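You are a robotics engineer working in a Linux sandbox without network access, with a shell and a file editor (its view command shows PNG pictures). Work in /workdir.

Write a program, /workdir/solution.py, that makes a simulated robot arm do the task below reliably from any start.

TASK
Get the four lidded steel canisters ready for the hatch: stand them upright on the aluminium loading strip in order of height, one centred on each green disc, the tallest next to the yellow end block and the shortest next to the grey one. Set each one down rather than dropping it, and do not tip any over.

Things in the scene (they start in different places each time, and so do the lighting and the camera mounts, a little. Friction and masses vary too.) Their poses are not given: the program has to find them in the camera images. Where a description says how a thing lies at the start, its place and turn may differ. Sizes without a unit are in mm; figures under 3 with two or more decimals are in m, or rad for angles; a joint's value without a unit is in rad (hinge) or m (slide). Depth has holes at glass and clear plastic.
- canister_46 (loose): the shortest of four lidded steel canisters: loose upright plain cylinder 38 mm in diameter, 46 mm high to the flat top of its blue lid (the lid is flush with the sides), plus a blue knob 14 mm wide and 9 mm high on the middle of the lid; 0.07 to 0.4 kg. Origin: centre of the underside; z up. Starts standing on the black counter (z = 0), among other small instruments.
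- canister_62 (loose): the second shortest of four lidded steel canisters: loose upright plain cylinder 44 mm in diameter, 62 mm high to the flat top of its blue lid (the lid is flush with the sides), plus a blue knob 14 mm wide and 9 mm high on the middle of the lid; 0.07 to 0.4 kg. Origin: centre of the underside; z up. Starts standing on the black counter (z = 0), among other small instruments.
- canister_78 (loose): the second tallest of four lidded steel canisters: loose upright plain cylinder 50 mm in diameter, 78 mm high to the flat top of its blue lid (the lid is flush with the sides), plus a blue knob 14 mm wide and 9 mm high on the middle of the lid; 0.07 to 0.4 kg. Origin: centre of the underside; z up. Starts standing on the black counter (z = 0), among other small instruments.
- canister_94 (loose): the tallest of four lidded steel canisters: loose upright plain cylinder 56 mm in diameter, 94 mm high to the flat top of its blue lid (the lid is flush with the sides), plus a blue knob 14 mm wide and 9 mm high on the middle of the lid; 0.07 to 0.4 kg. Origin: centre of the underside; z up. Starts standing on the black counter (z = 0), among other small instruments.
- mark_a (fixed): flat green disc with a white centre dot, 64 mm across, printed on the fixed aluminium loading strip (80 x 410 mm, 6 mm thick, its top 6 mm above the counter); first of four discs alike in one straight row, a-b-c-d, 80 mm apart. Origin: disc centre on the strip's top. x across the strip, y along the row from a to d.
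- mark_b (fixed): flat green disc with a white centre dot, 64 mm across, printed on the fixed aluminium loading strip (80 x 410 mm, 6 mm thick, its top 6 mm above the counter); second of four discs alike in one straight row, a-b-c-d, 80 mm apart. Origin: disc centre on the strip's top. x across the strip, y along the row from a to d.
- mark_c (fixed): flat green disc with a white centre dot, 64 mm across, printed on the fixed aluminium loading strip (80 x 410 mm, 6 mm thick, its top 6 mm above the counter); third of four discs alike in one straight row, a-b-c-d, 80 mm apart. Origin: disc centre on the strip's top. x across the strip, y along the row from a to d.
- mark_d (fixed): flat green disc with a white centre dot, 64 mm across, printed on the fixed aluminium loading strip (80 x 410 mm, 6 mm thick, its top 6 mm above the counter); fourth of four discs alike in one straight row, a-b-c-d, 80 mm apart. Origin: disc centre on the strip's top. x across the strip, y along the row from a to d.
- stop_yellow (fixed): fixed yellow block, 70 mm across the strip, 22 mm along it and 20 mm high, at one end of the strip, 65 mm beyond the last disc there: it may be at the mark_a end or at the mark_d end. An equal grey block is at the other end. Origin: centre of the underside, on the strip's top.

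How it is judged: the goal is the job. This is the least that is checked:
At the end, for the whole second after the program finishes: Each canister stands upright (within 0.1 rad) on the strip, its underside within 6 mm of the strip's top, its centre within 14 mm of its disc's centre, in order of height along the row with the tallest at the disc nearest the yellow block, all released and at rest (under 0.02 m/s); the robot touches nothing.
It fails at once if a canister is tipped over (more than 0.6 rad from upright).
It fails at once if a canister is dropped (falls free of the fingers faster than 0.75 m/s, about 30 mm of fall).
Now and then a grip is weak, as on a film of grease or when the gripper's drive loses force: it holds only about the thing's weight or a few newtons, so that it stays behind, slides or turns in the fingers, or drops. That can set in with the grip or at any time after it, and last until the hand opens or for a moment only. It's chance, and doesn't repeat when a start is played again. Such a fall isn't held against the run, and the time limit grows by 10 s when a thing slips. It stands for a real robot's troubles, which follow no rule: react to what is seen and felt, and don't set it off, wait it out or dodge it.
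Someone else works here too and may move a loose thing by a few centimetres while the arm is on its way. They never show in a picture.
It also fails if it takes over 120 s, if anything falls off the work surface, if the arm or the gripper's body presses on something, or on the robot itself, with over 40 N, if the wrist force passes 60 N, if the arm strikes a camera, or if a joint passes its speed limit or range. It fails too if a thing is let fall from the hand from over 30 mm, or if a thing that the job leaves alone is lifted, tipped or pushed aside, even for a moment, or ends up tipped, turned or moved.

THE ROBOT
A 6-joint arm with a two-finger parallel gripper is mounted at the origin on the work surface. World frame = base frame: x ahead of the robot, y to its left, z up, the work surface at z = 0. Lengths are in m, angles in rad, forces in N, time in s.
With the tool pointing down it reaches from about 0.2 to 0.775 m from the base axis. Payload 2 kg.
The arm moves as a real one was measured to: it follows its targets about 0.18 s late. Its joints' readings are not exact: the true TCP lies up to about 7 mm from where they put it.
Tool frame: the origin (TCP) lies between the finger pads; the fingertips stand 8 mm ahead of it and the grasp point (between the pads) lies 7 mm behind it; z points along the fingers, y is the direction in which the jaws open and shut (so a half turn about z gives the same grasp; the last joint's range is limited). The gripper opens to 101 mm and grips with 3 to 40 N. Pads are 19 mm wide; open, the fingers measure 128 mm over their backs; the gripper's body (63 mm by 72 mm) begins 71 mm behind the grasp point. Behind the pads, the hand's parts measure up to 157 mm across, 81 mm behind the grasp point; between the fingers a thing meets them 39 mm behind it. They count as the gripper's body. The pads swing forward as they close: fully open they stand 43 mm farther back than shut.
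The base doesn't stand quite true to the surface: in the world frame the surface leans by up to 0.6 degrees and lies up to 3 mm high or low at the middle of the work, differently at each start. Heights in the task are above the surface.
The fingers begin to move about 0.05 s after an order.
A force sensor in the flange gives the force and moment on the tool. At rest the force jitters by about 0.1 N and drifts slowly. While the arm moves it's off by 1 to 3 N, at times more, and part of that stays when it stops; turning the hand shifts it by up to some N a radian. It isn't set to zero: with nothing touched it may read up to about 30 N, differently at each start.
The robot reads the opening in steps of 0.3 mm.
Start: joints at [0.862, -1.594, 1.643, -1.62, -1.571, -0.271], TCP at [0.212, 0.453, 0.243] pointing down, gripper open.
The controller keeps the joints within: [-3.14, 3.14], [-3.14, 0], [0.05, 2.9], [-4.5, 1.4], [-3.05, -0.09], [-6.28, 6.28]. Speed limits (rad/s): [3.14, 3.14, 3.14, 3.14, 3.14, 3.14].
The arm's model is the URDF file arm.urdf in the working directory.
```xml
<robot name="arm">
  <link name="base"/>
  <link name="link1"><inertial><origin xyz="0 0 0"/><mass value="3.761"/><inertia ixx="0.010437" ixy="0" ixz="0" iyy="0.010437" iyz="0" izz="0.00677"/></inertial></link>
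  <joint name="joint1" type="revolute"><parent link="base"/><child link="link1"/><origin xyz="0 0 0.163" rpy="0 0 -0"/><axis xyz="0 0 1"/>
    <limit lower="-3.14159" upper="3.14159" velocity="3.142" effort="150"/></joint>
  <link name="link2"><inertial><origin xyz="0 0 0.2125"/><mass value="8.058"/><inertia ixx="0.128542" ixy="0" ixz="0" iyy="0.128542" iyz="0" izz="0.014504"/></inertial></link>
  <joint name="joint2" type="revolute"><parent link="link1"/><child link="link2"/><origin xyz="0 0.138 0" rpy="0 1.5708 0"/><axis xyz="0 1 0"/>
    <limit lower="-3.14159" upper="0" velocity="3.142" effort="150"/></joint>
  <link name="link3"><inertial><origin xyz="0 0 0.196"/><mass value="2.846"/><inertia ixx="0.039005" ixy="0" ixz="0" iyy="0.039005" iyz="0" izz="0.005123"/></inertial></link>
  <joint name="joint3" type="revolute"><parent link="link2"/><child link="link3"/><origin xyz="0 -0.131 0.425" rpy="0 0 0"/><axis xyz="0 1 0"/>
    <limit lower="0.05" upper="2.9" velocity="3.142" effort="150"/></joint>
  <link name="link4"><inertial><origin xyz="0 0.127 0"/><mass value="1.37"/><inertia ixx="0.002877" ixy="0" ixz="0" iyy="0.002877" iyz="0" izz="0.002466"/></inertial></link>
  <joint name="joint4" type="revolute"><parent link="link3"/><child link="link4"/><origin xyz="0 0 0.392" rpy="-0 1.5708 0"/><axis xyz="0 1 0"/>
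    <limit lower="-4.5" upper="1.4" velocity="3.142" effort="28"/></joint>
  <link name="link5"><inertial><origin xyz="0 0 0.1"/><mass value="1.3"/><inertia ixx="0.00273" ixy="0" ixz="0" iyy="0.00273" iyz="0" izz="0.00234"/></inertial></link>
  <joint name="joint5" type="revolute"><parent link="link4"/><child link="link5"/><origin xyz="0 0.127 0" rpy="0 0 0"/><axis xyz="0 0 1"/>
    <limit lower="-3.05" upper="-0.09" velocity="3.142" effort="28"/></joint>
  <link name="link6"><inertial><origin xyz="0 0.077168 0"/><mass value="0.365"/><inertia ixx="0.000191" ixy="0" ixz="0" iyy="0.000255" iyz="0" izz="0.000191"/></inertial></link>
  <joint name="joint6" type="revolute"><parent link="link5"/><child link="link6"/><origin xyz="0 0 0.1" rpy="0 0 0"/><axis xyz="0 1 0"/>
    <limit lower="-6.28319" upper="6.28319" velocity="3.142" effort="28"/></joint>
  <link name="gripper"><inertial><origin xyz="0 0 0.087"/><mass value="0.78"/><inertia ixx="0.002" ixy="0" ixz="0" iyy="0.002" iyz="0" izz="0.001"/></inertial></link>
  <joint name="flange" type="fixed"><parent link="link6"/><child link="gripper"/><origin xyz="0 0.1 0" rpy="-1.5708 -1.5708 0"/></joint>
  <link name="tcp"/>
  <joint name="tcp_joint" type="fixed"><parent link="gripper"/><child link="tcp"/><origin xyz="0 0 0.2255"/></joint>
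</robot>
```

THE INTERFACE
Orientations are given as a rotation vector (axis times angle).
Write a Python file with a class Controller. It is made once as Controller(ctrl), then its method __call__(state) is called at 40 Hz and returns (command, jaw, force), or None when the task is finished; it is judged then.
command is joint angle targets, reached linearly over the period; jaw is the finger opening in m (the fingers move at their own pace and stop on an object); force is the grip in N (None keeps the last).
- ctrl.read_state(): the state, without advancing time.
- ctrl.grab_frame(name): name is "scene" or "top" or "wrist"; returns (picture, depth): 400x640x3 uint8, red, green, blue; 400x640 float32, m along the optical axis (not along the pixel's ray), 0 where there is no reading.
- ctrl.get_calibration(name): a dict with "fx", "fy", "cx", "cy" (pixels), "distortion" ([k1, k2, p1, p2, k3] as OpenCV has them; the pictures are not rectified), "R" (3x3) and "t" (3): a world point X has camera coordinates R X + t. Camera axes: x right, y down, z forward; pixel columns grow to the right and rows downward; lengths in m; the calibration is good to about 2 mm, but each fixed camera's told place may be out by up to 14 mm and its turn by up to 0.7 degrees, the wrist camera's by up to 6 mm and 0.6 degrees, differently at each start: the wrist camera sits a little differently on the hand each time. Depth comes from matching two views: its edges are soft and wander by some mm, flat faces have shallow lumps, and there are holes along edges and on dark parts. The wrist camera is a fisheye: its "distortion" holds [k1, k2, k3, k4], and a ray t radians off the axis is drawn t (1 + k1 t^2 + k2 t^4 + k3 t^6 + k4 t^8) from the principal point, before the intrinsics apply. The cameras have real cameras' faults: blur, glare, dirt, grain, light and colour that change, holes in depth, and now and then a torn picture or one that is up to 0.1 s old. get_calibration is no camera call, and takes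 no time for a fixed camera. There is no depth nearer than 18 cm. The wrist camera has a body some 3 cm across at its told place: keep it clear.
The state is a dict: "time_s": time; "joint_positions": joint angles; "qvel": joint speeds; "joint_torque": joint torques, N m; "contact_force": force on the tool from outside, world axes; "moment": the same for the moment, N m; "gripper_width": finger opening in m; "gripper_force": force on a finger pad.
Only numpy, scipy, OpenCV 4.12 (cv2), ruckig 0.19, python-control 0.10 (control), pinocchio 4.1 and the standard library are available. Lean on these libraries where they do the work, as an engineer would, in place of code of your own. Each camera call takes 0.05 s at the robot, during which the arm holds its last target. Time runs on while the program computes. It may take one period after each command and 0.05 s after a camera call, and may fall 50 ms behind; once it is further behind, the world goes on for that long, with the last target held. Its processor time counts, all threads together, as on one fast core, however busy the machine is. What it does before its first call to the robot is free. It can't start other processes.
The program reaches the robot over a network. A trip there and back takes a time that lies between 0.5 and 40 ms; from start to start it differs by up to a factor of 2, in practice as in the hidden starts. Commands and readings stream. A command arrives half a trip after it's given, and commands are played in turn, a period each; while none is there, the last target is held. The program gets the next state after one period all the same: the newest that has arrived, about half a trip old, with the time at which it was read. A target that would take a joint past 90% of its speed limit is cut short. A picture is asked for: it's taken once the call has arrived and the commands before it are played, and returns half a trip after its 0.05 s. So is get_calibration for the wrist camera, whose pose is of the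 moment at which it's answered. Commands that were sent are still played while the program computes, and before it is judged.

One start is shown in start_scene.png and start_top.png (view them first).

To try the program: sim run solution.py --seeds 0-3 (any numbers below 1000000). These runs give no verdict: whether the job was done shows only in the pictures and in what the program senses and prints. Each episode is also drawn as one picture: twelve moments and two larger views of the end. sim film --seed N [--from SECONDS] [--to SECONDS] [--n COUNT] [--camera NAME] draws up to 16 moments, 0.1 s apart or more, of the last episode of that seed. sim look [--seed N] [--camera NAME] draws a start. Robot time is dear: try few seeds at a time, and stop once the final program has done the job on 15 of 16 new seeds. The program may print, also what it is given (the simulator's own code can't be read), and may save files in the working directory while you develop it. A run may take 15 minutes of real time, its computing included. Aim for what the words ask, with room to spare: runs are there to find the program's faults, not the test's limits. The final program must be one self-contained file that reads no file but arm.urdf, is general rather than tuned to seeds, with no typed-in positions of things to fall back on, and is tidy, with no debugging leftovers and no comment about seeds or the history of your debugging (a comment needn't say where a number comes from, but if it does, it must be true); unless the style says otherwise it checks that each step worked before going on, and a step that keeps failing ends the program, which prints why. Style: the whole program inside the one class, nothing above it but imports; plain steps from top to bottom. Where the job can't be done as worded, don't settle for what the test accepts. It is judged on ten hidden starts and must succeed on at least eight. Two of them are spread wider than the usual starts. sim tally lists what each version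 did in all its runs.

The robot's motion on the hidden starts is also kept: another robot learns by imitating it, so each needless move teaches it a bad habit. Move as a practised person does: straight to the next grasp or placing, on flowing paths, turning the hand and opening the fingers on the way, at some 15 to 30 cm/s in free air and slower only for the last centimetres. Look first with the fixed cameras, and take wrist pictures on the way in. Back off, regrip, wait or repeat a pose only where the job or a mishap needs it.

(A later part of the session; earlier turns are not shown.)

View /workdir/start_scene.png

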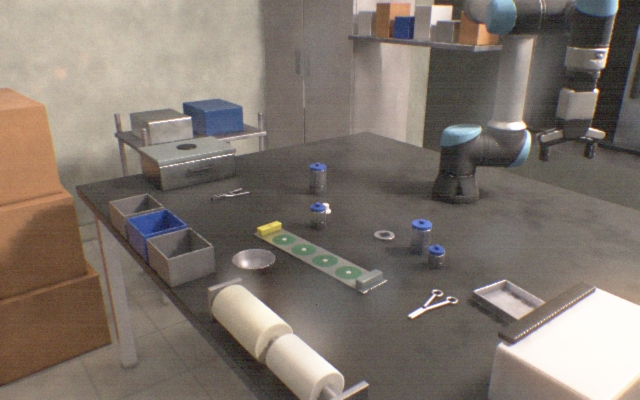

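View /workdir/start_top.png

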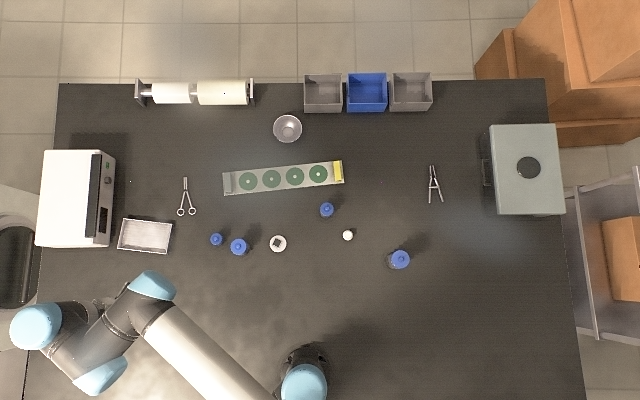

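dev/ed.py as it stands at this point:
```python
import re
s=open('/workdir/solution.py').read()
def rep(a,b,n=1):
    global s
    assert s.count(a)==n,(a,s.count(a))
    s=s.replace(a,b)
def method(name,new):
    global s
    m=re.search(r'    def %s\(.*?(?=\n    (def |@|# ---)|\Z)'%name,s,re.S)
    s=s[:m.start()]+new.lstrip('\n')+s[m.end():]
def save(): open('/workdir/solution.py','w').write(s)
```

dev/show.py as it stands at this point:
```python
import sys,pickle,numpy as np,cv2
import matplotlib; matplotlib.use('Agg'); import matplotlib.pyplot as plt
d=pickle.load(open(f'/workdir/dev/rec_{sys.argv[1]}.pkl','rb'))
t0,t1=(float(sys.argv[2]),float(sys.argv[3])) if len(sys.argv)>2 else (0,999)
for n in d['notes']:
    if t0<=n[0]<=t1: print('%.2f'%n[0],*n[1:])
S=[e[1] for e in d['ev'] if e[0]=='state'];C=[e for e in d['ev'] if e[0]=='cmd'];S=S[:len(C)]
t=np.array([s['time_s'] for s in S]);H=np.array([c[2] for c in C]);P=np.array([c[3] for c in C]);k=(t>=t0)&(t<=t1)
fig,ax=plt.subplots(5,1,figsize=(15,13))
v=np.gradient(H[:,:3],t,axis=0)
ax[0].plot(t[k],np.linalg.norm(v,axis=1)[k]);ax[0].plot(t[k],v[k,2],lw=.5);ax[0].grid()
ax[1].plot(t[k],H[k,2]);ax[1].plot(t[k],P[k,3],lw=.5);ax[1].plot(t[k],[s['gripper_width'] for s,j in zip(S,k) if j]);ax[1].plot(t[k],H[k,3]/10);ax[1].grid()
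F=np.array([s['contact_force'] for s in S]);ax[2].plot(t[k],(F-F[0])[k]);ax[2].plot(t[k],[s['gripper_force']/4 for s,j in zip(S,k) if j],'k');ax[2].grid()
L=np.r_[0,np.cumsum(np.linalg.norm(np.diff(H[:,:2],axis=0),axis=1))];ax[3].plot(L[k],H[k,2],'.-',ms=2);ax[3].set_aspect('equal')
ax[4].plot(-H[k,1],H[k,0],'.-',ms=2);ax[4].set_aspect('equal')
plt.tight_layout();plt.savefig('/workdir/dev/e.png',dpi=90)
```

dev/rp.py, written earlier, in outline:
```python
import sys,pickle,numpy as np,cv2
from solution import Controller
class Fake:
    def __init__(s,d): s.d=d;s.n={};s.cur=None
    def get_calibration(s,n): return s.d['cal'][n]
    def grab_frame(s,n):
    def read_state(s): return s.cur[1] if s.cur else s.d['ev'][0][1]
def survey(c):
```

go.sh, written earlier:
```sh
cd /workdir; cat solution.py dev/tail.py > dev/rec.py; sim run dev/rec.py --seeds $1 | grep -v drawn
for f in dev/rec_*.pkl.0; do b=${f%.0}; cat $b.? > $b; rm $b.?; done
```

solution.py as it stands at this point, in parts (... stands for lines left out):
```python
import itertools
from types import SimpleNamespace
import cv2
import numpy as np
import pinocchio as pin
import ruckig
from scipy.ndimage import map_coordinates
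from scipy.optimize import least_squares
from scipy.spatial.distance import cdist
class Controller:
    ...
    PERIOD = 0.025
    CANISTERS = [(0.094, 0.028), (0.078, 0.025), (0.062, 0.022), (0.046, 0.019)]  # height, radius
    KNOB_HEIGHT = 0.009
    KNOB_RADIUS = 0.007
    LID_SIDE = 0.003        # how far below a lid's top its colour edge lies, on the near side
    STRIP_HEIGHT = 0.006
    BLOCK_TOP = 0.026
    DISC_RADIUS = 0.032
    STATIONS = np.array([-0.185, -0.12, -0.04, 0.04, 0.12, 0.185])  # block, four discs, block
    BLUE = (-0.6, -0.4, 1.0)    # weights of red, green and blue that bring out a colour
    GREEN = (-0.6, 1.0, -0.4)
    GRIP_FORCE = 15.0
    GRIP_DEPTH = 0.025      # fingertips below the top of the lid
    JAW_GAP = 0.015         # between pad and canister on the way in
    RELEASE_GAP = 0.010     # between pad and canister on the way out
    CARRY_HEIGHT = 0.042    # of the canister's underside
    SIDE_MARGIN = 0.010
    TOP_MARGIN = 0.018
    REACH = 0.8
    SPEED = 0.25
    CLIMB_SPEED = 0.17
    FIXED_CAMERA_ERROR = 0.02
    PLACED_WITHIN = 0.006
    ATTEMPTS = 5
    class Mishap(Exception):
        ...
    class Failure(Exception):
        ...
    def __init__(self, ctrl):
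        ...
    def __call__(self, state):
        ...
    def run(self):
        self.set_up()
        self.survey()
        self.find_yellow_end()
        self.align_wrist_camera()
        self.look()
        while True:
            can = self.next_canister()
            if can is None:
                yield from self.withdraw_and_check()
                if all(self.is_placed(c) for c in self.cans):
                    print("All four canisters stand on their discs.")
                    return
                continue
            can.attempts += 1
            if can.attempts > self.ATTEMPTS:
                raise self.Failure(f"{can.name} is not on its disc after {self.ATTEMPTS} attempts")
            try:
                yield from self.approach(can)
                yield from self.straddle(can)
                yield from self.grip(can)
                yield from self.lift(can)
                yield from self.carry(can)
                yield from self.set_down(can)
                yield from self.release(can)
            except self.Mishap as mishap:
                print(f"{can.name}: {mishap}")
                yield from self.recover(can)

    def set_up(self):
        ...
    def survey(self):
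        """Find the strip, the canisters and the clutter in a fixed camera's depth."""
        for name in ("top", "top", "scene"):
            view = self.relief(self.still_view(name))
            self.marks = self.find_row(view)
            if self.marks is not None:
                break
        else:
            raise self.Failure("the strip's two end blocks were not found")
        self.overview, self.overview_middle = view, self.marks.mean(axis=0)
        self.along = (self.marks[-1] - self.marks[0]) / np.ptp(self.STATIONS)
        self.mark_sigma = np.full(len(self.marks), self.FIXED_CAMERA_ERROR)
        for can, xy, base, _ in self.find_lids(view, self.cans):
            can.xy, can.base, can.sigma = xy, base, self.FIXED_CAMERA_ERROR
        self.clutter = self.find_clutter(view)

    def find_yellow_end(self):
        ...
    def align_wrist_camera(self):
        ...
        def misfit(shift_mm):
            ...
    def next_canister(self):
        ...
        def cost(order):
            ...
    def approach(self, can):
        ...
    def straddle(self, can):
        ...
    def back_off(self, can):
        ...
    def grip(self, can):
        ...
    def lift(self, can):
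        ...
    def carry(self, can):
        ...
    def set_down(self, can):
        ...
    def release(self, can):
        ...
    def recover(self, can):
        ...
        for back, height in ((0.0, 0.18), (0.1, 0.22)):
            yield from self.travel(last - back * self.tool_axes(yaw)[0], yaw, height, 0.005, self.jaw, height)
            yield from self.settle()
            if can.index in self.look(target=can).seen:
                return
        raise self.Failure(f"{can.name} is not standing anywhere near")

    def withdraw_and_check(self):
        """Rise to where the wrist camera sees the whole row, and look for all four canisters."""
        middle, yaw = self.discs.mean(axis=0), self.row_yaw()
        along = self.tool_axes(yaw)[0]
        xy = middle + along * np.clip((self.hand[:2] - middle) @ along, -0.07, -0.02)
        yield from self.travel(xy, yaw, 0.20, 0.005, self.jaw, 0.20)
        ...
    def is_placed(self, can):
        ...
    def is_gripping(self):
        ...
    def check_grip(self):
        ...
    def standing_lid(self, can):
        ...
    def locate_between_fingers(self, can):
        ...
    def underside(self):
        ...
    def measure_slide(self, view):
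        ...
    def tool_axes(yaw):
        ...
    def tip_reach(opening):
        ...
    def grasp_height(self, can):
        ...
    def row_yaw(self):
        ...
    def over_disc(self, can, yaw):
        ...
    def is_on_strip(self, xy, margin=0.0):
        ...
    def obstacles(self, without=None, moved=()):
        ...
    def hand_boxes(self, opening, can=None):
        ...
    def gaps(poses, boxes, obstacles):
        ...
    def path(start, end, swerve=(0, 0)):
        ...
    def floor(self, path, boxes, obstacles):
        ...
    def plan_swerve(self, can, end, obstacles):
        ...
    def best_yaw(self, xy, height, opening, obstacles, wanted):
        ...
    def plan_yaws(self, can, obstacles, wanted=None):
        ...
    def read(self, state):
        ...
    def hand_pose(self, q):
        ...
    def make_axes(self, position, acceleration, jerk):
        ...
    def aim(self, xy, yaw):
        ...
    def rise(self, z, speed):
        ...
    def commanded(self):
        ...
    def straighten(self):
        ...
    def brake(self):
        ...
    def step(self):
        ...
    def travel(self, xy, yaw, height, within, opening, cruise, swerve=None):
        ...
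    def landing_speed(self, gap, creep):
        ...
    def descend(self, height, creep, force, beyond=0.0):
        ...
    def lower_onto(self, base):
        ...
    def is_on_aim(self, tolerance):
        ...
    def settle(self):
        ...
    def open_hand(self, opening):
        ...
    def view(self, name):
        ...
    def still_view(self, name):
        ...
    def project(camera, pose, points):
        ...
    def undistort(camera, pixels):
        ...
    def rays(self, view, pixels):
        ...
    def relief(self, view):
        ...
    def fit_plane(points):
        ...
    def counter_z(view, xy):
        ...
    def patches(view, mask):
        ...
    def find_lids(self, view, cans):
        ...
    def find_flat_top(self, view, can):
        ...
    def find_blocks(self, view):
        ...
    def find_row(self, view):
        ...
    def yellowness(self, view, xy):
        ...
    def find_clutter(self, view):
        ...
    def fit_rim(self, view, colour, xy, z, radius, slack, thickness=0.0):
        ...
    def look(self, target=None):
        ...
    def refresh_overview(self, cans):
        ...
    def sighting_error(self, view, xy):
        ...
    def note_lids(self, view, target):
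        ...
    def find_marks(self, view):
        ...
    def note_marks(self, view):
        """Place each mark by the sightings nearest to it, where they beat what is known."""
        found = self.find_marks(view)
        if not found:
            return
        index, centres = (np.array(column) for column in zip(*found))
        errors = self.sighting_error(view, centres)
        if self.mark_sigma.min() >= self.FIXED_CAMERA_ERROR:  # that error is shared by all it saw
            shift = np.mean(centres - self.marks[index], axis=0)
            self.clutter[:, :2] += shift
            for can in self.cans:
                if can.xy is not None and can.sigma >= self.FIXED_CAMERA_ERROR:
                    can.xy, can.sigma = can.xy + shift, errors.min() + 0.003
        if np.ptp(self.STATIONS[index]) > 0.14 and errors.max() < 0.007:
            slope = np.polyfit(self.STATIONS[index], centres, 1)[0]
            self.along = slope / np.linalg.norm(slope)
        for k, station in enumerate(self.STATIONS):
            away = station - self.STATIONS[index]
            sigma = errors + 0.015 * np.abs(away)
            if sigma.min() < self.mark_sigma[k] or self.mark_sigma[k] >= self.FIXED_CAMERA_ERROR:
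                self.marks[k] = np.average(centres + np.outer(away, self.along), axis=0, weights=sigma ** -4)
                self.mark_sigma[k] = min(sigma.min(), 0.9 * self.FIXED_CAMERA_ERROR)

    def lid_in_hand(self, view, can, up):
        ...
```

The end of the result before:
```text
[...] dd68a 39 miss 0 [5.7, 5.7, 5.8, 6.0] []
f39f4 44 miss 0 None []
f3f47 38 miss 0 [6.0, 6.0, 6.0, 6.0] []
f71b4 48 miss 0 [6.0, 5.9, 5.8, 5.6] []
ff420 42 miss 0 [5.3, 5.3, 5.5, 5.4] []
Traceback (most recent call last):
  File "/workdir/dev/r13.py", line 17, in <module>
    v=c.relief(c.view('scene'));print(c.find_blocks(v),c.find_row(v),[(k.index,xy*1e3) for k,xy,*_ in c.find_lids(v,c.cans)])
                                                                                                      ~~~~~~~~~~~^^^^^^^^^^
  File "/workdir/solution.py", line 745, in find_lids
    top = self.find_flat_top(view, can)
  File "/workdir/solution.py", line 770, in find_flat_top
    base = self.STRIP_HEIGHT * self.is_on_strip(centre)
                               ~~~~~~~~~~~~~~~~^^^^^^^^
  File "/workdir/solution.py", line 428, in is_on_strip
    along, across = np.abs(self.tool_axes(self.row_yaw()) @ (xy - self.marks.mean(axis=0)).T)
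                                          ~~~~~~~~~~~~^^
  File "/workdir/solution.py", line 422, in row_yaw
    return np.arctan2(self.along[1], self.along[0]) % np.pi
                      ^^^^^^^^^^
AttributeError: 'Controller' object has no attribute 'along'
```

```bash
cd /workdir/dev; python3 - <<'E'
from ed import *
rep('''        self.clutter = self.find_clutter(view)
''','''        missing = [c for c in self.cans if c.xy is None]
        if missing:  # any still missing after this is looked for in every later picture
            self.refresh_overview(missing)
        self.clutter = self.find_clutter(view)
''')
save()
E
rm rec_*.pkl
cat > faults.py <<'E'

_C1=Controller
class Controller(_C1):
    done=set()
    def once(s,k):
        if k in s.done: return False
        s.done.add(k); print('inject',k,'%.1f'%s.time); return True
    def find_lids(s,view,cans):
        if s.time<3 : cans=[c for c in cans if c.index!=1]
        return super().find_lids(view,cans)
    def read(s,st):
        if getattr(s,'phase','')=='straddle' and s.time>2 and s.hand[2]<s.upward.inp.target_position[0]+.015 and s.once('contact'):
            st=dict(st,contact_force=st['contact_force']+np.array([0,0,12.]))
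        super().read(st)
    def measure_slide(s,view):
        super().measure_slide(view)
        if s.phase=='lift' and s.held.index==0 and s.once('slide'): s.hold.slid=.005
    def over_disc(s,can,yaw):
        return super().over_disc(can,yaw)+(np.array([-.009,.011]) if can.index==1 and 'off' not in s.done else 0)
    def release(s,can):
        yield from super().release(can)
        if can.index==1 and s.once('off'): can.xy=s.discs[1].copy(); s.hide=True
    def note_lids(s,view,target):
        keep=s.cans[1].xy
        o=super().note_lids(view,target)
        if s.phase=='withdraw_and_check': s.hide=False
        if getattr(s,'hide',False): s.cans[1].xy=keep
        return o
    def grip(s,can):
        low=can.index==2 and 'drop' not in s.done
        yield from super().grip(can)
        s.CARRY_HEIGHT=.022 if low else .042
    def grasp_height(s,can):
        return super().grasp_height(can)+(.014 if can.index==2 and 'drop' not in s.done else 0)
    def step(s):
        q,j,f=super().step()
        if s.phase=='carry' and s.held and s.held.index==2 and 'drop' not in s.done:
            if np.linalg.norm(s.hand[:2]-s.held.xy)>.04 and s.underside()<.026:
                s.once('drop'); s.t_drop=s.time; s.CARRY_HEIGHT=.042
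        if s.time-getattr(s,'t_drop',-9)<.1: j=.050
        return q,j,f
E
cd ..; cat solution.py dev/tail.py dev/faults.py > dev/rec.py; sim run dev/rec.py --seeds 28,29; for f in dev/rec_*.pkl.0; do b=${f%.0}; cat $b.? > $b; rm $b.?; done
```

```text
seed 28: ran (45.36 s, 0.32 s of it while the program computed)
  peaks (forces smoothed over 0.04 s; joint_speed as a share of its limit): {'wrist_N': 9.95, 'joint_speed': 0.47}
  printed:
    inject contact 4.0
    canister_62: the fingers met something on the way down
    inject off 18.2
    inject slide 22.4
    canister_94: slides in the fingers when lifted
    All four canisters stand on their discs.
    /workdir/dev/rec_bf8e1.pkl end t=43.8
    final err [[0.8, 1.0], [1.1, 0.6], [0.9, 0.2], [1.6, -0.8]]
seed 29: ran (48.85 s, 0.31 s of it while the program computed)
  peaks (forces smoothed over 0.04 s; joint_speed as a share of its limit): {'wrist_N': 13.33, 'joint_speed': 0.47}
  printed:
    inject contact 3.1
    canister_46: the fingers met something on the way down
    inject slide 13.0
    canister_94: slides in the fingers when lifted
    inject off 25.4
    inject drop 30.2
    canister_62: slipped out of the fingers
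    canister_78: slides in the fingers when lifted
    All four canisters stand on their discs.
    /workdir/dev/rec_9aa29.pkl end t=47.3
    final err [[6.6, 0.8], [-1.2, -1.7], [-2.0, -1.7], [-2.1, -2.0]]
seed 28 drawn, picture: /workdir/pics/film_34_28.png
seed 29 drawn, picture: /workdir/pics/film_34_29.png
2 run
```

```bash
cd /workdir/dev; python3 show.py 9aa29 12 18; python3 show.py 9aa29 29 48 | grep -v inhand;  python3 show.py 9aa29 >/dev/null; cat > r15.py <<'E'
from rp import *
ims=[]
for c,v,can,ph in frames(sys.argv[1]):
  if ph==['withdraw_and_check']:
    c.relief(v);print(c.time,[(k.index,xy*1e3,r) for k,xy,b,r in c.find_lids(v,c.cans)],c.find_flat_top(v,c.cans[0]).xy*1e3)
    z=cv2.applyColorMap(np.clip(np.nan_to_num(v.height)/.11*255,0,255).astype('u1'),cv2.COLORMAP_TURBO)
    ims+=[v.picture[40:340,250:420,::-1],cv2.resize(z,(640,400))[40:340,250:420]]
cv2.imwrite('d.png',cv2.resize(np.hstack(ims),None,fx=2,fy=2))
E
python3 r15.py 9aa29
```

View /workdir/dev/d.png

```text
12.07 descended False 1.1
12.14 look set() hand [445.0, 3.0, 71.0] 85 g 3.3 None disc None
12.14 inhand ([0.6, -0.3], np.float64(-1.2))
12.14 grip canister_94
12.51 lift canister_94
12.97 inhand ([0.6, -0.3], np.float64(-0.1))
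12.97 recover canister_94
14.55 descended True -5.0
14.89 look set() hand [445.0, 3.0, 71.0] 85 g 3.3 None disc None
14.89 inhand ([0.1, 0.2], np.float64(-1.7))
14.89 approach canister_94
14.89 straddle canister_94
14.89 descended False 0.1
14.96 look set() hand [445.0, 3.0, 71.0] 85 g 3.3 None disc None
14.96 inhand ([0.3, 0.1], np.float64(-1.7))
14.96 grip canister_94
15.32 lift canister_94
15.79 inhand ([0.5, -0.4], np.float64(-0.4))
15.79 carry canister_94
16.83 look {1} hand [558.0, -124.0, 113.0] 85 g 5.0 [445.6, 3.5] disc [578.7, -147.7]
16.83 inhand ([0.5, -0.5], np.float64(-0.1))
17.12 look {1} hand [577.0, -146.0, 109.0] 85 g 5.1 [445.6, 3.5] disc [578.7, -147.7]
17.12 inhand ([0.4, -0.4], np.float64(-0.5))
17.12 set_down canister_94
29.23 lift canister_62
29.69 carry canister_62
30.49 recover canister_62
31.08 look set() hand [363.0, -211.0, 84.0] 84 g 5.6 None disc None
31.15 look set() hand [364.0, -210.0, 84.0] 84 g 5.4 None disc None
31.15 approach canister_62
31.77 look {2} hand [351.0, -264.0, 109.0] 77 g 5.5 [336.5, -326.1] disc [591.1, 11.1]
32.41 look {2} hand [337.0, -323.0, 92.0] 74 g 5.6 [334.9, -327.2] disc [591.1, 11.1]
32.41 straddle canister_62
33.28 descended False 1.3
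33.35 look set() hand [335.0, -327.0, 45.0] 74 g 6.1 None disc None
33.35 grip canister_62
33.72 lift canister_62
34.18 carry canister_62
36.25 look set() hand [564.0, 0.0, 87.0] 83 g 4.2 [334.9, -327.1] disc [591.1, 11.1]
36.52 look {3} hand [589.0, 10.0, 84.0] 83 g 4.2 [334.9, -327.1] disc [591.1, 11.1]
36.52 set_down canister_62
37.60 descended True -0.5
37.60 release canister_62
37.87 look set() hand [591.0, 11.0, 48.0] 84 g 4.3 None disc None
37.87 withdraw_and_check 
39.26 look {0, 1, 2, 3} hand [585.0, -49.0, 203.0] 84 g 4.4 None disc None
39.26 approach canister_78
39.33 look {0, 1, 2, 3} hand [585.0, -49.0, 204.0] 84 g 4.6 [572.1, -59.6] disc [581.3, -69.0]
39.79 look {0, 1, 2, 3} hand [575.0, -57.0, 181.0] 83 g 4.6 [570.4, -59.2] disc [581.3, -69.0]
39.79 straddle canister_78
41.14 descended False 1.2
41.21 look set() hand [570.0, -59.0, 64.0] 83 g 4.7 None disc None
41.21 grip canister_78
41.58 lift canister_78
42.04 recover canister_78
42.24 descended True 18.7
42.63 look {1} hand [570.0, -59.0, 90.0] 83 g 4.7 None disc None
42.63 approach canister_78
42.63 straddle canister_78
43.38 descended False 1.4
43.45 look set() hand [566.0, -59.0, 65.0] 83 g 4.8 None disc None
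43.45 grip canister_78
43.82 lift canister_78
44.28 carry canister_78
44.35 look set() hand [566.0, -59.0, 84.0] 83 g 4.8 [566.1, -58.1] disc [581.3, -69.0]
44.84 look set() hand [578.0, -68.0, 86.0] 83 g 4.8 [566.1, -58.1] disc [581.3, -69.0]
44.84 set_down canister_78
45.69 descended True 0.1
45.69 release canister_78
45.96 look set() hand [581.0, -70.0, 64.0] 83 g 4.8 None disc None
45.96 withdraw_and_check 
47.28 look {0, 1, 2, 3} hand [583.0, -70.0, 204.0] 84 g 4.9 None disc None
39.2583 [(0, array([ 580.1, -146.8]), 0.0), (1, array([572. , -59.7]), 0.0), (2, array([590.1,  10.1]), 0.0), (3, array([600. ,  89.5]), 0.0)] [ 578.4 -148. ]
47.2833 [(0, array([ 580. , -147.3]), 0.0), (1, array([581. , -70.3]), 0.0), (2, array([589.8,   9.7]), 0.0), (3, array([599.5,  89.2]), 0.0)] [ 578.5 -149. ]
```

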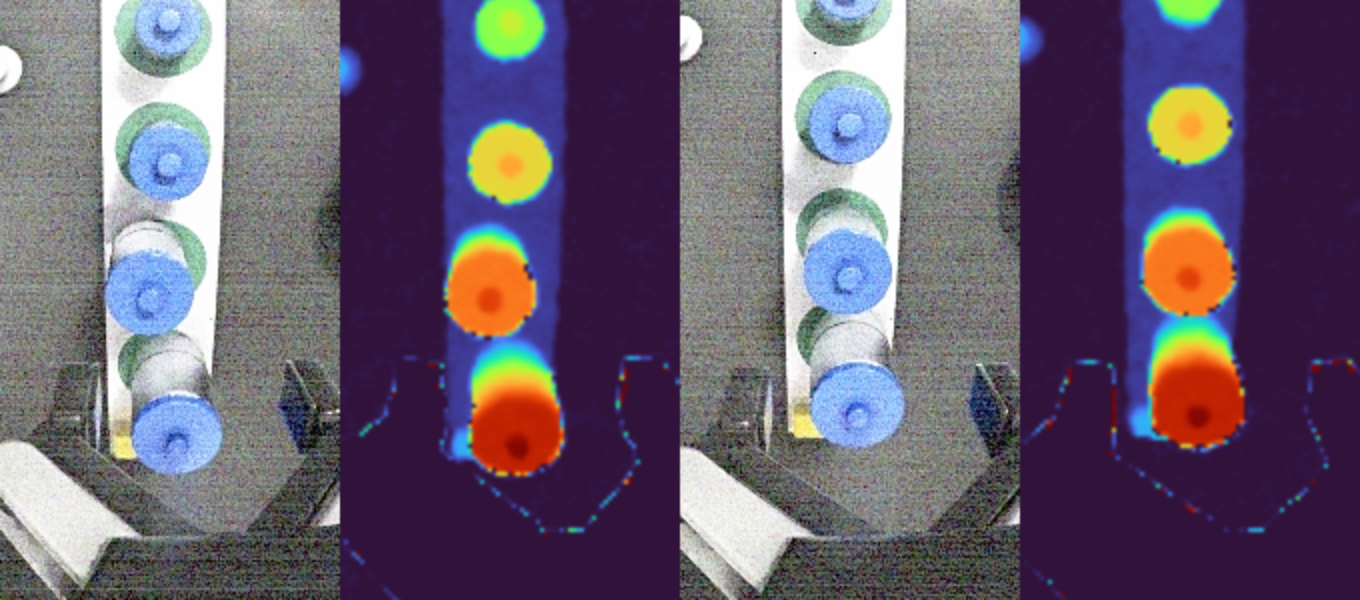

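```bash
cd /workdir/dev; cat > r16.py <<'E'
from rp import *
ims=[]
for c,v,can,ph in frames(sys.argv[1]):
    if c.time<.45: print(c.marks[1]*1e3,np.degrees(c.row_yaw()));continue
    if c.time>19: break
    if ph==['lift']: continue
    c.relief(v);M=c.find_marks(v);c.note_marks(v)
    print('%.1f %s'%(c.time,ph),' '.join('m%d(%.1f,%.1f|%.1f)'%(a,*(b*1e3),c.sighting_error(v,b)*1e3) for a,b in M),'->',c.marks[1]*1e3,'%.1f'%(c.mark_sigma[1]*1e3),'%.1f'%np.degrees(c.row_yaw()))
    if any(k<2 for k,_ in M):
      e=v.picture[...,::-1].copy()
      for k,b in M:
        t=np.linspace(0,6.28,30);uv=c.project(v.camera,v.pose,np.c_[b+(.032 if 0<k<5 else .005)*np.c_[np.cos(t),np.sin(t)],t*0+c.counter_z(v,b)+(.006 if 0<k<5 else .026)])
        for u in uv: cv2.circle(e,tuple((u+.5).astype(int)),1,(0,0,255),-1)
      cv2.putText(e,'%.1f'%c.time,(210,20),0,.6,(0,255,255));ims.append(e[:,200:600])
ims=ims[:8];ims+=[ims[0]*0]*(-len(ims)%4)
cv2.imwrite('d.png',np.vstack([np.hstack(ims[i:i+4]) for i in range(0,len(ims),4)]))
E
python3 r16.py 9aa29
```

View /workdir/dev/d.png

```text
[ 575.7 -139.2] 83.32433064578541
0.5 [] m5(613.4,163.6|8.4) m1(576.2,-138.7|11.4) m2(585.2,-60.1|10.5) m3(594.6,19.2|9.7) m4(603.7,98.7|8.9) -> [ 576.3 -139.4] 11.4 83.3
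0.5 [] m1(576.5,-139.3|11.4) m2(585.1,-61.3|10.5) m4(602.7,98.2|8.9) -> [ 576.3 -139.4] 11.4 83.3
0.6 [] m1(576.1,-139.1|11.4) m2(584.9,-61.2|10.5) m3(594.5,20.4|9.7) m4(602.7,97.8|8.9) -> [ 576.3 -139.4] 11.4 83.3
2.0 ['approach'] m5(609.4,158.9|14.1) m3(594.0,14.7|15.3) m4(602.0,94.7|14.5) -> [ 576.3 -139.4] 11.4 83.3
2.3 ['approach'] m5(609.2,159.2|5.8) -> [ 573.7 -143.7] 10.4 83.3
3.8 ['recover'] m5(608.6,158.2|4.2) m3(594.9,14.6|5.4) m4(602.9,93.9|4.6) -> [ 579.7 -144.9] 7.8 84.5
4.7 ['approach']  -> [ 579.7 -144.9] 7.8 84.5
5.1 ['approach']  -> [ 579.7 -144.9] 7.8 84.5
5.9 ['straddle'] m2(585.1,-67.2|6.3) m3(595.6,14.2|5.3) -> [ 578.8 -146. ] 7.5 84.5
8.0 ['carry'] m5(608.2,156.6|11.6) m4(602.1,93.0|11.2) -> [ 578.8 -146. ] 7.5 84.5
8.3 ['carry'] m5(608.9,156.3|3.7) m4(601.3,91.3|2.8) -> [ 578.8 -147.5] 6.4 84.5
9.6 ['release'] m4(601.6,91.3|1.0) -> [ 578.7 -147.7] 4.6 84.5
10.8 ['approach'] m5(606.1,157.3|12.7) m3(592.4,12.0|11.7) -> [ 578.7 -147.7] 4.6 84.5
11.1 ['approach'] m5(605.0,156.5|6.2) m3(591.8,12.6|5.1) m4(600.1,91.5|5.5) -> [ 578.7 -147.7] 4.6 84.8
12.1 ['straddle'] m3(591.9,12.4|3.2) m4(600.5,91.7|3.7) -> [ 578.7 -147.7] 4.6 84.8
14.9 ['recover'] m3(591.8,12.5|3.2) m4(600.6,91.8|3.7) -> [ 578.7 -147.7] 4.6 84.8
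15.0 ['straddle'] m3(591.9,12.5|3.2) m4(600.4,91.8|3.7) -> [ 578.7 -147.7] 4.6 84.8
16.8 ['carry'] m2(582.0,-69.0|11.0) m3(591.1,9.9|12.1) -> [ 578.7 -147.7] 4.6 84.8
17.1 ['carry'] m2(581.4,-69.1|3.8) m3(590.3,10.3|5.0) -> [ 578.7 -147.7] 4.6 84.8
18.3 ['release'] m2(581.3,-69.0|2.2) -> [ 574.  -148.7] 3.4 84.8
```

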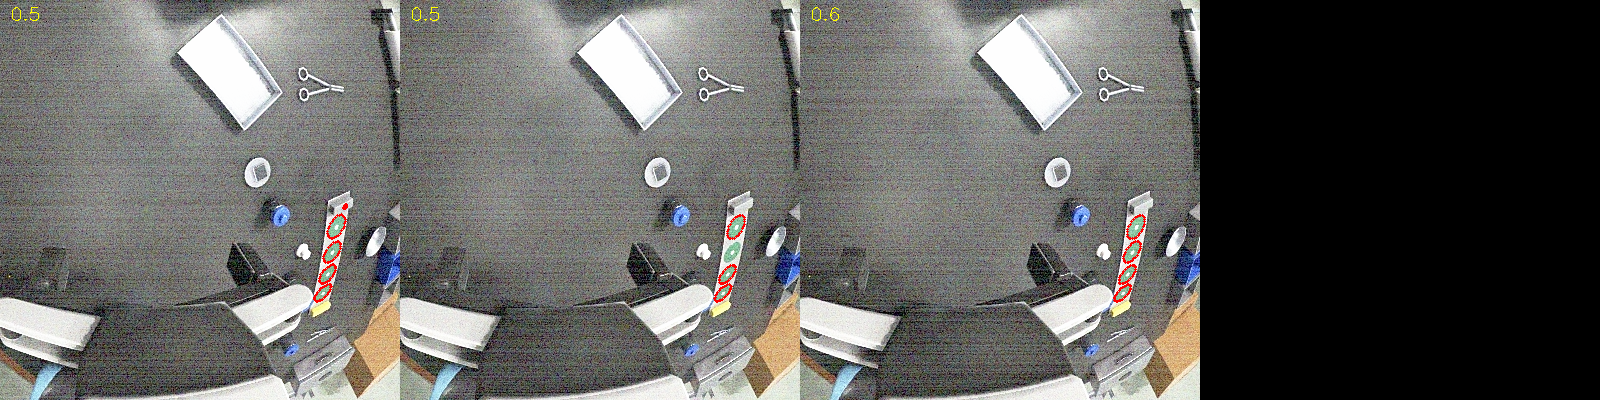

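```bash
cd /workdir/dev; python3 - <<'E'
from ed import *
rep('''        errors = self.sighting_error(view, centres)
''','''        is_disc = (index > 0) & (index < 5)
        errors = self.sighting_error(view, centres) + 0.002 * ~is_disc
''')
rep('''        if np.ptp(self.STATIONS[index]) > 0.14 and errors.max() < 0.007:
            slope = np.polyfit(self.STATIONS[index], centres, 1)[0]
''','''        clear = is_disc & (errors < 0.007)
        if clear.sum() >= 3:
            slope = np.polyfit(self.STATIONS[index[clear]], centres[clear], 1)[0]
''')
rep('errors + 0.015 * np.abs(away)','errors + 0.04 * np.abs(away)')
save()
E
python3 r16.py 9aa29 | tail -5; rm rec_*.pkl; bash go.sh 31-34
```

```bash
cd /workdir; sed -n 318,700p solution.py
```

```text
14.9 ['recover'] m2(583.0,-67.1|3.3) m3(591.8,12.5|3.2) m4(600.6,91.8|3.7) -> [ 574.2 -146.6] 6.5 83.7
15.0 ['straddle'] m2(583.0,-67.1|3.3) m3(591.9,12.4|3.2) m4(600.4,91.8|3.7) -> [ 574.2 -146.6] 6.5 83.7
16.8 ['carry'] m2(582.0,-69.0|11.0) m3(591.1,9.9|12.1) -> [ 574.2 -146.6] 6.5 83.7
17.1 ['carry'] m1(572.9,-148.4|2.7) m2(581.4,-69.1|3.8) m3(590.3,10.3|5.0) -> [ 572.9 -148.4] 2.7 83.8
18.3 ['release'] m1(572.9,-148.6|1.1) m2(581.3,-69.0|2.2) m3(590.2,10.8|3.4) -> [ 572.9 -148.6] 1.1 83.8
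seed 31: ran (32.07 s, 0.2 s of it while the program computed)
  peaks (forces smoothed over 0.04 s; joint_speed as a share of its limit): {'wrist_N': 8.73, 'joint_speed': 0.23}; upsets: ['canister_46 was moved 18 mm at 1.8 s']
  printed:
    canister_46: slides in the fingers when lifted
    canister_46: slipped out of the fingers
    All four canisters stand on their discs.
    /workdir/dev/rec_b0bcd.pkl end t=30.6
    final err [[1.0, -0.9], [0.8, -2.7], [1.6, -2.7], [2.3, -3.3]]
seed 32: ran (30.83 s, 0.21 s of it while the program computed)
  peaks (forces smoothed over 0.04 s; joint_speed as a share of its limit): {'wrist_N': 9.72, 'joint_speed': 0.33}
  printed:
    canister_62: slides in the fingers when lifted
    canister_62: slipped out of the fingers
    All four canisters stand on their discs.
    /workdir/dev/rec_01015.pkl end t=29.3
    final err [[2.5, -2.3], [1.0, -2.0], [1.6, -2.1], [-0.4, -1.2]]
seed 33: ran (33.47 s, 0.25 s of it while the program computed)
  peaks (forces smoothed over 0.04 s; joint_speed as a share of its limit): {'wrist_N': 8.8, 'joint_speed': 0.31}; upsets: ['canister_46 was moved 18 mm at 1.4 s']
  printed:
    canister_62: slides in the fingers when lifted
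    canister_62: slipped out of the fingers
    All four canisters stand on their discs.
    /workdir/dev/rec_c7ce1.pkl end t=32.0
    final err [[-1.3, -2.7], [1.8, -3.0], [1.1, -1.7], [-0.6, 0.2]]
seed 34: ran (31.79 s, 0.22 s of it while the program computed)
  peaks (forces smoothed over 0.04 s; joint_speed as a share of its limit): {'wrist_N': 8.66, 'joint_speed': 0.29}
  printed:
    All four canisters stand on their discs.
    /workdir/dev/rec_8ec01.pkl end t=30.3
    final err [[2.2, 1.0], [1.2, -2.6], [1.0, -3.1], [1.1, -2.9]]
4 run
```

```text
        self.brake()
        yaw = self.across.inp.target_position[2]
        if self.held and self.is_gripping():
            try:
                if np.linalg.norm(can.xy - self.hand[:2]) > 0.01:
                    cruise = self.hold.hang + self.hold.slid + self.CARRY_HEIGHT
                    yield from self.travel(can.xy, yaw, cruise, 0.005, self.jaw, cruise)
                    self.look()
                yield from self.lower_onto(can.base)
            except self.Mishap as mishap:
                print(f"{can.name}: {mishap}")
                self.brake()
        let_go = self.held is not None
        if let_go:
            can.xy, can.base = self.hand[:2], self.STRIP_HEIGHT * self.is_on_strip(self.hand[:2])
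        can.sigma = 0.015
        yield from self.open_hand(2 * (can.radius + self.JAW_GAP))
        yield from self.settle()
        if self.locate_between_fingers(can) or let_go:
            return  # the next approach looks for it on the way in
        last = can.xy
        for back, height in ((0.0, 0.18), (0.1, 0.22)):
            yield from self.travel(last - back * self.tool_axes(yaw)[0], yaw, height, 0.005, self.jaw, height)
            yield from self.settle()
            if can.index in self.look(target=can).seen:
                return
        raise self.Failure(f"{can.name} is not standing anywhere near")

    def withdraw_and_check(self):
        """Rise to where the wrist camera sees the whole row, and look for all four canisters."""
        middle, yaw = self.discs.mean(axis=0), self.row_yaw()
        along = self.tool_axes(yaw)[0]
        xy = middle + along * np.clip((self.hand[:2] - middle) @ along, -0.07, -0.02)
        yield from self.travel(xy, yaw, 0.20, 0.005, self.jaw, 0.20)
        yield from self.settle()
        for can in self.cans:
            can.sigma = np.inf  # only what is seen now counts
        unseen = self.cans
        for _ in range(3):
            seen = self.look().seen
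            unseen = [c for c in unseen if c.index not in seen]
            if not unseen:
                return
        self.refresh_overview(unseen)
        if all(c.xy is None or self.is_placed(c) for c in unseen):  # and it turned up nowhere else
            raise self.Failure("cannot see " + ", ".join(c.name for c in unseen))

    # ------------------------------------------------------------------ checks

    def is_placed(self, can):
        allowed = self.PLACED_WITHIN + min(can.sigma, 0.004)
        return can.xy is not None and np.linalg.norm(can.xy - self.discs[can.index]) < allowed

    def is_gripping(self):
        return self.state["gripper_width"] > self.hold.width - 0.003

    def check_grip(self):
        if self.held and not self.is_gripping():
            raise self.Mishap("slipped out of the fingers")

    def standing_lid(self, can):
        """How far above the TCP the lid is when the canister stands."""
        return self.ground + can.base + can.height - self.hand[2]

    def locate_between_fingers(self, can):
        """Update the place of the canister that stands between the fingers; False if it is not seen."""
        for _ in range(2):
            view = self.look()
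            lid = self.lid_in_hand(view, can, self.standing_lid(can))
            if lid and abs(lid.lower) < 0.02:
                can.xy, can.sigma = lid.xy, 0.001
                return True
        return False

    def underside(self):
        return self.hand[2] - self.ground - self.hold.hang - self.hold.slid

    def measure_slide(self, view):
        """How far the held canister has slid down: its lid must both shift and look smaller."""
        up = self.held.height - self.hold.hang
        lid = self.lid_in_hand(view, self.held, up)
        if lid:
            tcp = view.hand.translation
            camera = view.pose.translation - tcp
            x_axis = view.hand.rotation[:2, 0]
            lever, ahead = camera[:2] @ x_axis, (lid.xy - tcp[:2]) @ x_axis
            by_shift = (camera[2] - up) * (ahead - self.hold.ahead) / (lever - ahead)
            self.hold.slid = max(0.0, min(by_shift, lid.lower))

    # ------------------------------------------------------------------ geometry

    @staticmethod
    def tool_axes(yaw):
        """The tool's x and y axes in the plane, as rows."""
        return np.array([[np.cos(yaw), np.sin(yaw)], [np.sin(yaw), -np.cos(yaw)]])

    @staticmethod
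    def tip_reach(opening):
        """How far the fingertips stand ahead of the TCP; they swing back as they open."""
        link = 0.055
        return 0.008 - link + np.sqrt(link ** 2 - (opening / 2 + 0.0033) ** 2)

    def grasp_height(self, can):
        return can.height - min(self.GRIP_DEPTH, 0.45 * can.height) + self.tip_reach(2 * can.radius)

    def row_yaw(self):
        """The yaw at which the jaws open across the strip."""
        return np.arctan2(self.along[1], self.along[0]) % np.pi

    def over_disc(self, can, yaw):
        return self.discs[can.index] - self.hold.ahead * self.tool_axes(yaw)[0]

    def is_on_strip(self, xy, margin=0.0):
        along, across = np.abs(self.tool_axes(self.row_yaw()) @ (xy - self.marks.mean(axis=0)).T)
        return (along < 0.205 + margin) & (across < 0.040 + margin)

    def obstacles(self, without=None, moved=()):
        """Upright cylinders (x, y, radius, height); `moved` canisters count as on their discs."""
        across = self.tool_axes(self.row_yaw())[1]
        rows = [self.clutter] + [[*(end + side * across), 0.013, self.BLOCK_TOP]
                                 for end in self.marks[[0, -1]] for side in (-0.026, -0.009, 0.009, 0.026)]
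        for can in self.cans:
            if can is not without and can.xy is not None:
                xy, base = (self.discs[can.index], self.STRIP_HEIGHT) if can.index in moved else (can.xy, can.base)
                rows += [[*xy, can.radius, base + can.height],
                         [*xy, self.KNOB_RADIUS, base + can.height + self.KNOB_HEIGHT]]
        return np.vstack(rows)

    def hand_boxes(self, opening, can=None):
        """The hand from below: boxes (x, y, half x, half y, rounding, reach below the TCP), mirrored in y."""
        tip = self.tip_reach(opening)
        boxes = [(0, opening / 2 + 0.007, 0.010, 0.007, 0, tip),            # fingers
                 (0, opening / 2 + 0.014, 0.018, 0.014, 0, tip - 0.030),    # knuckles
                 (0, 0, 0.032, 0.036, 0, -0.078),                           # body
                 (0.09, 0, 0.025, 0.04, 0, -0.145)]                         # camera
        if can:
            boxes.append((0, 0, 0, 0, can.radius, self.grasp_height(can)))
        return np.array(boxes)

    @staticmethod
    def gaps(poses, boxes, obstacles):
        """Sideways gap for every pose (x, y, yaw), box and obstacle."""
        dx = obstacles[:, 0] - poses[:, [0]]
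        dy = obstacles[:, 1] - poses[:, [1]]
        cos, sin = np.cos(poses[:, [2]]), np.sin(poses[:, [2]])
        x, y = (dx * cos + dy * sin)[:, None], np.abs(dx * sin - dy * cos)[:, None]
        x = np.maximum(np.abs(x - boxes[:, [0]]) - boxes[:, [2]], 0)
        y = np.maximum(np.abs(y - boxes[:, [1]]) - boxes[:, [3]], 0)
        return np.sqrt(x * x + y * y) - boxes[:, [4]] - obstacles[:, 2]

    @staticmethod
    def path(start, end, swerve=(0, 0)):
        """Poses (x, y, yaw) at even steps along a move that bows out by `swerve` at its middle."""
        share = np.linspace(0, 1, 3 + int(np.linalg.norm(end[:2] - start[:2]) / 0.008))[:, None]
        return start + share * (end - start) + 4 * share * (1 - share) * np.r_[swerve, 0]

    def floor(self, path, boxes, obstacles):
        """Lowest safe height of the TCP at each pose of a path."""
        near = obstacles[cdist(obstacles[:, :2], path[:, :2]).min(axis=1) < 0.13]
        needed = near[:, 3] + boxes[:, [5]] + self.TOP_MARGIN
        return np.where(self.gaps(path, boxes, near) < self.SIDE_MARGIN, needed, 0).max(axis=(1, 2), initial=0)

    def plan_swerve(self, can, end, obstacles):
        """The bow that carries the canister round things, where that is cheaper than over them."""
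        start = self.hand[[0, 1, 3]]
        sideways = np.array([start[1] - end[1], end[0] - start[0]])
        boxes = self.hand_boxes(2 * can.radius, can)
        boxes[:, 4] += 0.003
        best_cost, best = np.inf, None
        for bow in (0, 0.06, -0.06, 0.12, -0.12, 0.18, -0.18, 0.24, -0.24):
            path = self.path(start, end, bow * sideways)
            length = np.linalg.norm(np.diff(path[:, :2], axis=0), axis=1).sum()
            reach = np.linalg.norm(path[:, :2], axis=1)
            if length < best_cost and (bow == 0 or 0.25 < reach.min() and reach.max() < 0.76):
                excess = self.floor(path, boxes, obstacles).max() - self.grasp_height(can) - self.CARRY_HEIGHT
                if length + 2 * max(excess, 0) < best_cost:
                    best_cost, best = length + 2 * max(excess, 0), bow * sideways
        return best

    def best_yaw(self, xy, height, opening, obstacles, wanted):
        """The yaw near `wanted` that leaves the fingers room, and how tight it is (0 = roomy)."""
        yaws = self.row_yaw() + np.radians(np.arange(-90, 91, 10))
        boxes = self.hand_boxes(opening)
        boxes[0, 5] = self.tip_reach(opening - 2 * self.JAW_GAP)
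        near = obstacles[np.linalg.norm(obstacles[:, :2] - xy, axis=1) < 0.13]
        gaps = self.gaps(np.c_[np.tile(xy, (len(yaws), 1)), yaws], boxes, near)
        level = near[:, 3] + boxes[:, [5]] + self.TOP_MARGIN > height
        room = np.where(level, gaps, 1).min(axis=(1, 2), initial=1)
        cost = np.abs(yaws - wanted) + 200 * np.maximum(0.018 - room, 0)
        return yaws[cost.argmin()], cost.min()

    def plan_yaws(self, can, obstacles, wanted=None):
        """Yaw for grasping, yaw for placing, and their joint tightness."""
        height = self.grasp_height(can)
        place, tight_there = self.best_yaw(self.discs[can.index], self.STRIP_HEIGHT + height,
                                           2 * (can.radius + self.RELEASE_GAP), obstacles, self.row_yaw())
        grasp, tight_here = self.best_yaw(can.xy, can.base + height, 2 * (can.radius + self.JAW_GAP),
                                          obstacles, place if wanted is None else wanted)
        return grasp, place, tight_here + tight_there

    # ------------------------------------------------------------------ motion

    def read(self, state):
        self.state, self.time = state, state["time_s"]
        self.q = np.array(state["joint_positions"])
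        pose = self.hand_pose(self.q)
        x_axis = pose.rotation[:, 0]
        self.hand = np.r_[pose.translation, np.pi / 2 - np.arctan2(x_axis[0], x_axis[1])]

    def hand_pose(self, q):
        pin.framesForwardKinematics(self.model, self.data, q)
        return self.data.oMf[self.tcp].copy()

    def make_axes(self, position, acceleration, jerk):
        """A jerk-limited trajectory generator at rest at `position`."""
        n = len(position)
        inp = ruckig.InputParameter(n)
        inp.current_position = inp.target_position = list(position)
        inp.max_velocity, inp.max_acceleration, inp.max_jerk = [self.SPEED] * n, acceleration, jerk
        inp.synchronization = ruckig.Synchronization.Phase
        return SimpleNamespace(otg=ruckig.Ruckig(n, self.PERIOD), inp=inp, out=ruckig.OutputParameter(n))

    def aim(self, xy, yaw):
        way = xy - self.across.inp.current_position[:2]
        speed = self.SPEED * (np.abs(way).max() + 1e-6) / (np.linalg.norm(way) + 1e-6)
        speed /= np.hypot(1, 2 * np.linalg.norm(self.swerve) / self.swerve_length)
        self.across.inp.target_position = [*xy, yaw]
        self.across.inp.max_velocity = [speed, speed, 1.5]

    def rise(self, z, speed):
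        self.upward.inp.target_position = [z]
        self.upward.inp.max_velocity = [speed]

    def commanded(self):
        """The pose (x, y, yaw) now asked for: the straight move with its swerve added."""
        pose = np.array(self.across.inp.current_position)
        share = min(np.linalg.norm(pose[:2] - self.across.inp.target_position[:2]) / self.swerve_length, 1)
        return pose + 4 * share * (1 - share) * np.r_[self.swerve, 0]

    def straighten(self):
        self.across.inp.current_position = list(self.commanded())
        self.swerve = np.zeros(2)

    def brake(self):
        self.straighten()
        for axes in (self.across, self.upward):
            position, velocity = np.array(axes.inp.current_position), np.array(axes.inp.current_velocity)
            axes.inp.target_position = list(position + 0.2 * velocity)

    def step(self):
        """Advance both trajectories by one period and return the command."""
        for axes in (self.across, self.upward):
            axes.otg.update(axes.inp, axes.out)
            axes.out.pass_to_input(axes.inp)
        x, y, yaw = self.commanded()
        position = np.array([x, y, self.upward.inp.current_position[0]])
        rotation = np.diag([1.0, 1.0, -1.0])
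        rotation[:2, :2] = self.tool_axes(yaw).T
        for _ in range(2):
            pose = self.hand_pose(self.joint_target)
            error = np.r_[position - pose.translation, pin.log3(rotation @ pose.rotation.T)]
            jacobian = pin.computeFrameJacobian(self.model, self.data, self.joint_target, self.tcp,
                                                pin.LOCAL_WORLD_ALIGNED)
            self.joint_target = self.joint_target + np.linalg.solve(jacobian, error)
        return self.joint_target, self.jaw, self.GRIP_FORCE

    def travel(self, xy, yaw, height, within, opening, cruise, swerve=None):
        """Arc over what is in the way toward `height` above xy, until `within` of it sideways."""
        if not 0.2 < np.linalg.norm(xy) < self.REACH:
            raise self.Failure(f"the point {xy.round(3)} is out of reach")
        path = self.path(self.hand[[0, 1, 3]], np.r_[xy, yaw], (0, 0) if swerve is None else swerve)
        to_go = np.linalg.norm(path[:, :2] - xy, axis=1)
        boxes = self.hand_boxes(self.jaw, self.held)
        if not self.held:
            boxes = np.vstack([boxes, self.hand_boxes(opening)])
        floor = self.floor(path, boxes, self.obstacles(without=self.held))
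        take_off = (floor - 0.012 - 0.5 * (to_go[0] - to_go)).max()
        cruise = max(cruise, floor.max(), self.hand[2] - self.ground)
        moving = np.linalg.norm(self.across.inp.current_velocity[:2]) > 0.01
        deadline = self.time + 4.0 + 2 * to_go[0] / self.SPEED
        aimed = False
        while True:
            if not aimed and (moving or self.upward.inp.current_position[0] - self.ground > take_off):
                aimed, self.jaw = True, opening
                if swerve is not None:
                    self.swerve = swerve
                    self.swerve_length = np.linalg.norm(xy - self.across.inp.current_position[:2]) + 1e-6
                self.aim(xy, yaw)
            left = np.linalg.norm(xy - self.hand[:2])
            glide = min(cruise, height + min(0.5 * left + 0.02, max(1.2 * (left - 0.025), 0)))
            z, now = self.ground + max(glide, floor[to_go <= left + 0.008].max()), self.upward.inp.current_position[0]
            self.rise(z, self.CLIMB_SPEED if z > now else self.landing_speed(now - self.ground - height, 0.03))
            if aimed and left < within and abs(yaw - self.hand[3]) < 0.03 + 8 * within:
                return
            if self.time > deadline:
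                raise self.Failure("the arm does not follow its commands")
            yield self.step()
            self.check_grip()

    def landing_speed(self, gap, creep):
        """Downward speed that eases off to `creep` just before `gap` is used up."""
        return min(self.CLIMB_SPEED, np.sqrt(creep ** 2 + 0.2 * max(gap - 0.003, 0)))

    def descend(self, height, creep, force, beyond=0.0):
        """Go down to `height`, slowing to `creep`, and up to `beyond` it; True if stopped by contact."""
        z = self.ground + height
        pushes = [self.state["contact_force"][2]]
        deadline = self.time + 5.0
        while abs(self.hand[2] - (z - beyond)) > 0.0015 or not self.is_on_aim(0.0015):
            if self.time > deadline:
                raise self.Mishap("the hand does not come down")
            self.rise(z - beyond, self.landing_speed(self.upward.inp.current_position[0] - z, creep))
            yield self.step()
            self.check_grip()
            pushes.append(self.state["contact_force"][2])
            limit = force if self.hand[2] - z < 0.008 else max(force, 7.0)
            if pushes[-1] - np.median(pushes[-30:]) > limit:
                inp = self.upward.inp
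                inp.current_position = inp.target_position = [self.hand[2]]
                inp.current_velocity = inp.current_acceleration = [0.0]
                return True
        return False

    def lower_onto(self, base):
        """Lower the held canister until contact; in a weak grip none is felt, and the fingers slide past."""
        hold = self.hold
        yield from self.descend(base + hold.hang + hold.slid, 0.012, force=3.0, beyond=hold.slid + 0.007)

    def is_on_aim(self, tolerance):
        return np.linalg.norm(self.hand[:2] - self.across.inp.target_position[:2]) < tolerance

    def settle(self):
        deadline = self.time + 3.0
        while self.time < deadline and not (
                self.is_on_aim(0.003) and abs(self.hand[2] - self.upward.inp.target_position[0]) < 0.003):
            yield self.step()

    def open_hand(self, opening):
        self.straighten()
        self.jaw, self.held = opening, None
        deadline = self.time + 2.0
        while self.state["gripper_width"] < opening - 0.008:
            if self.time > deadline:
                raise self.Failure("the fingers do not open")
            yield self.step()

    # ------------------------------------------------------------------ pictures

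    def view(self, name):
        """One picture with the camera's pose at that moment."""
        camera = self.cameras[name]
        before, then = self.q, self.time
        picture, depth = self.ctrl.grab_frame(name)
        self.read(self.ctrl.read_state())
        view = SimpleNamespace(name=name, camera=camera, picture=picture, depth=depth, pose=camera.pose)
        if name == "wrist":
            elapsed = max(self.time - then, 0.05)
            view.hand = self.hand_pose(self.q + (before - self.q) * 0.05 / elapsed)
            view.pose = view.hand * camera.pose
            view.velocity = (self.hand[:3] - self.hand_pose(before).translation) / elapsed
        return view

    def still_view(self, name):
        """The median of three pictures, which drops grain and a torn one."""
        views = [self.view(name) for _ in range(3)]
        for field in ("picture", "depth"):
            a, b, c = (getattr(v, field) for v in views)
            setattr(views[0], field, np.maximum(np.minimum(a, b), np.minimum(np.maximum(a, b), c)))
        return views[0]

    @staticmethod
    def project(camera, pose, points):
        local = (points - pose.translation) @ pose.rotation
        return camera.lens.projectPoints(local[None], np.zeros(3), np.zeros(3), camera.K, camera.D)[0].reshape(-1, 2)

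    @staticmethod
    def undistort(camera, pixels):
        """Directions of pixels in the camera's frame, scaled to unit depth."""
        pixels = np.ascontiguousarray(pixels, float).reshape(-1, 1, 2)
        flat = camera.lens.undistortPoints(pixels, camera.K, camera.D).reshape(-1, 2)
        return np.c_[flat, np.ones(len(flat))]

    def rays(self, view, pixels):
```

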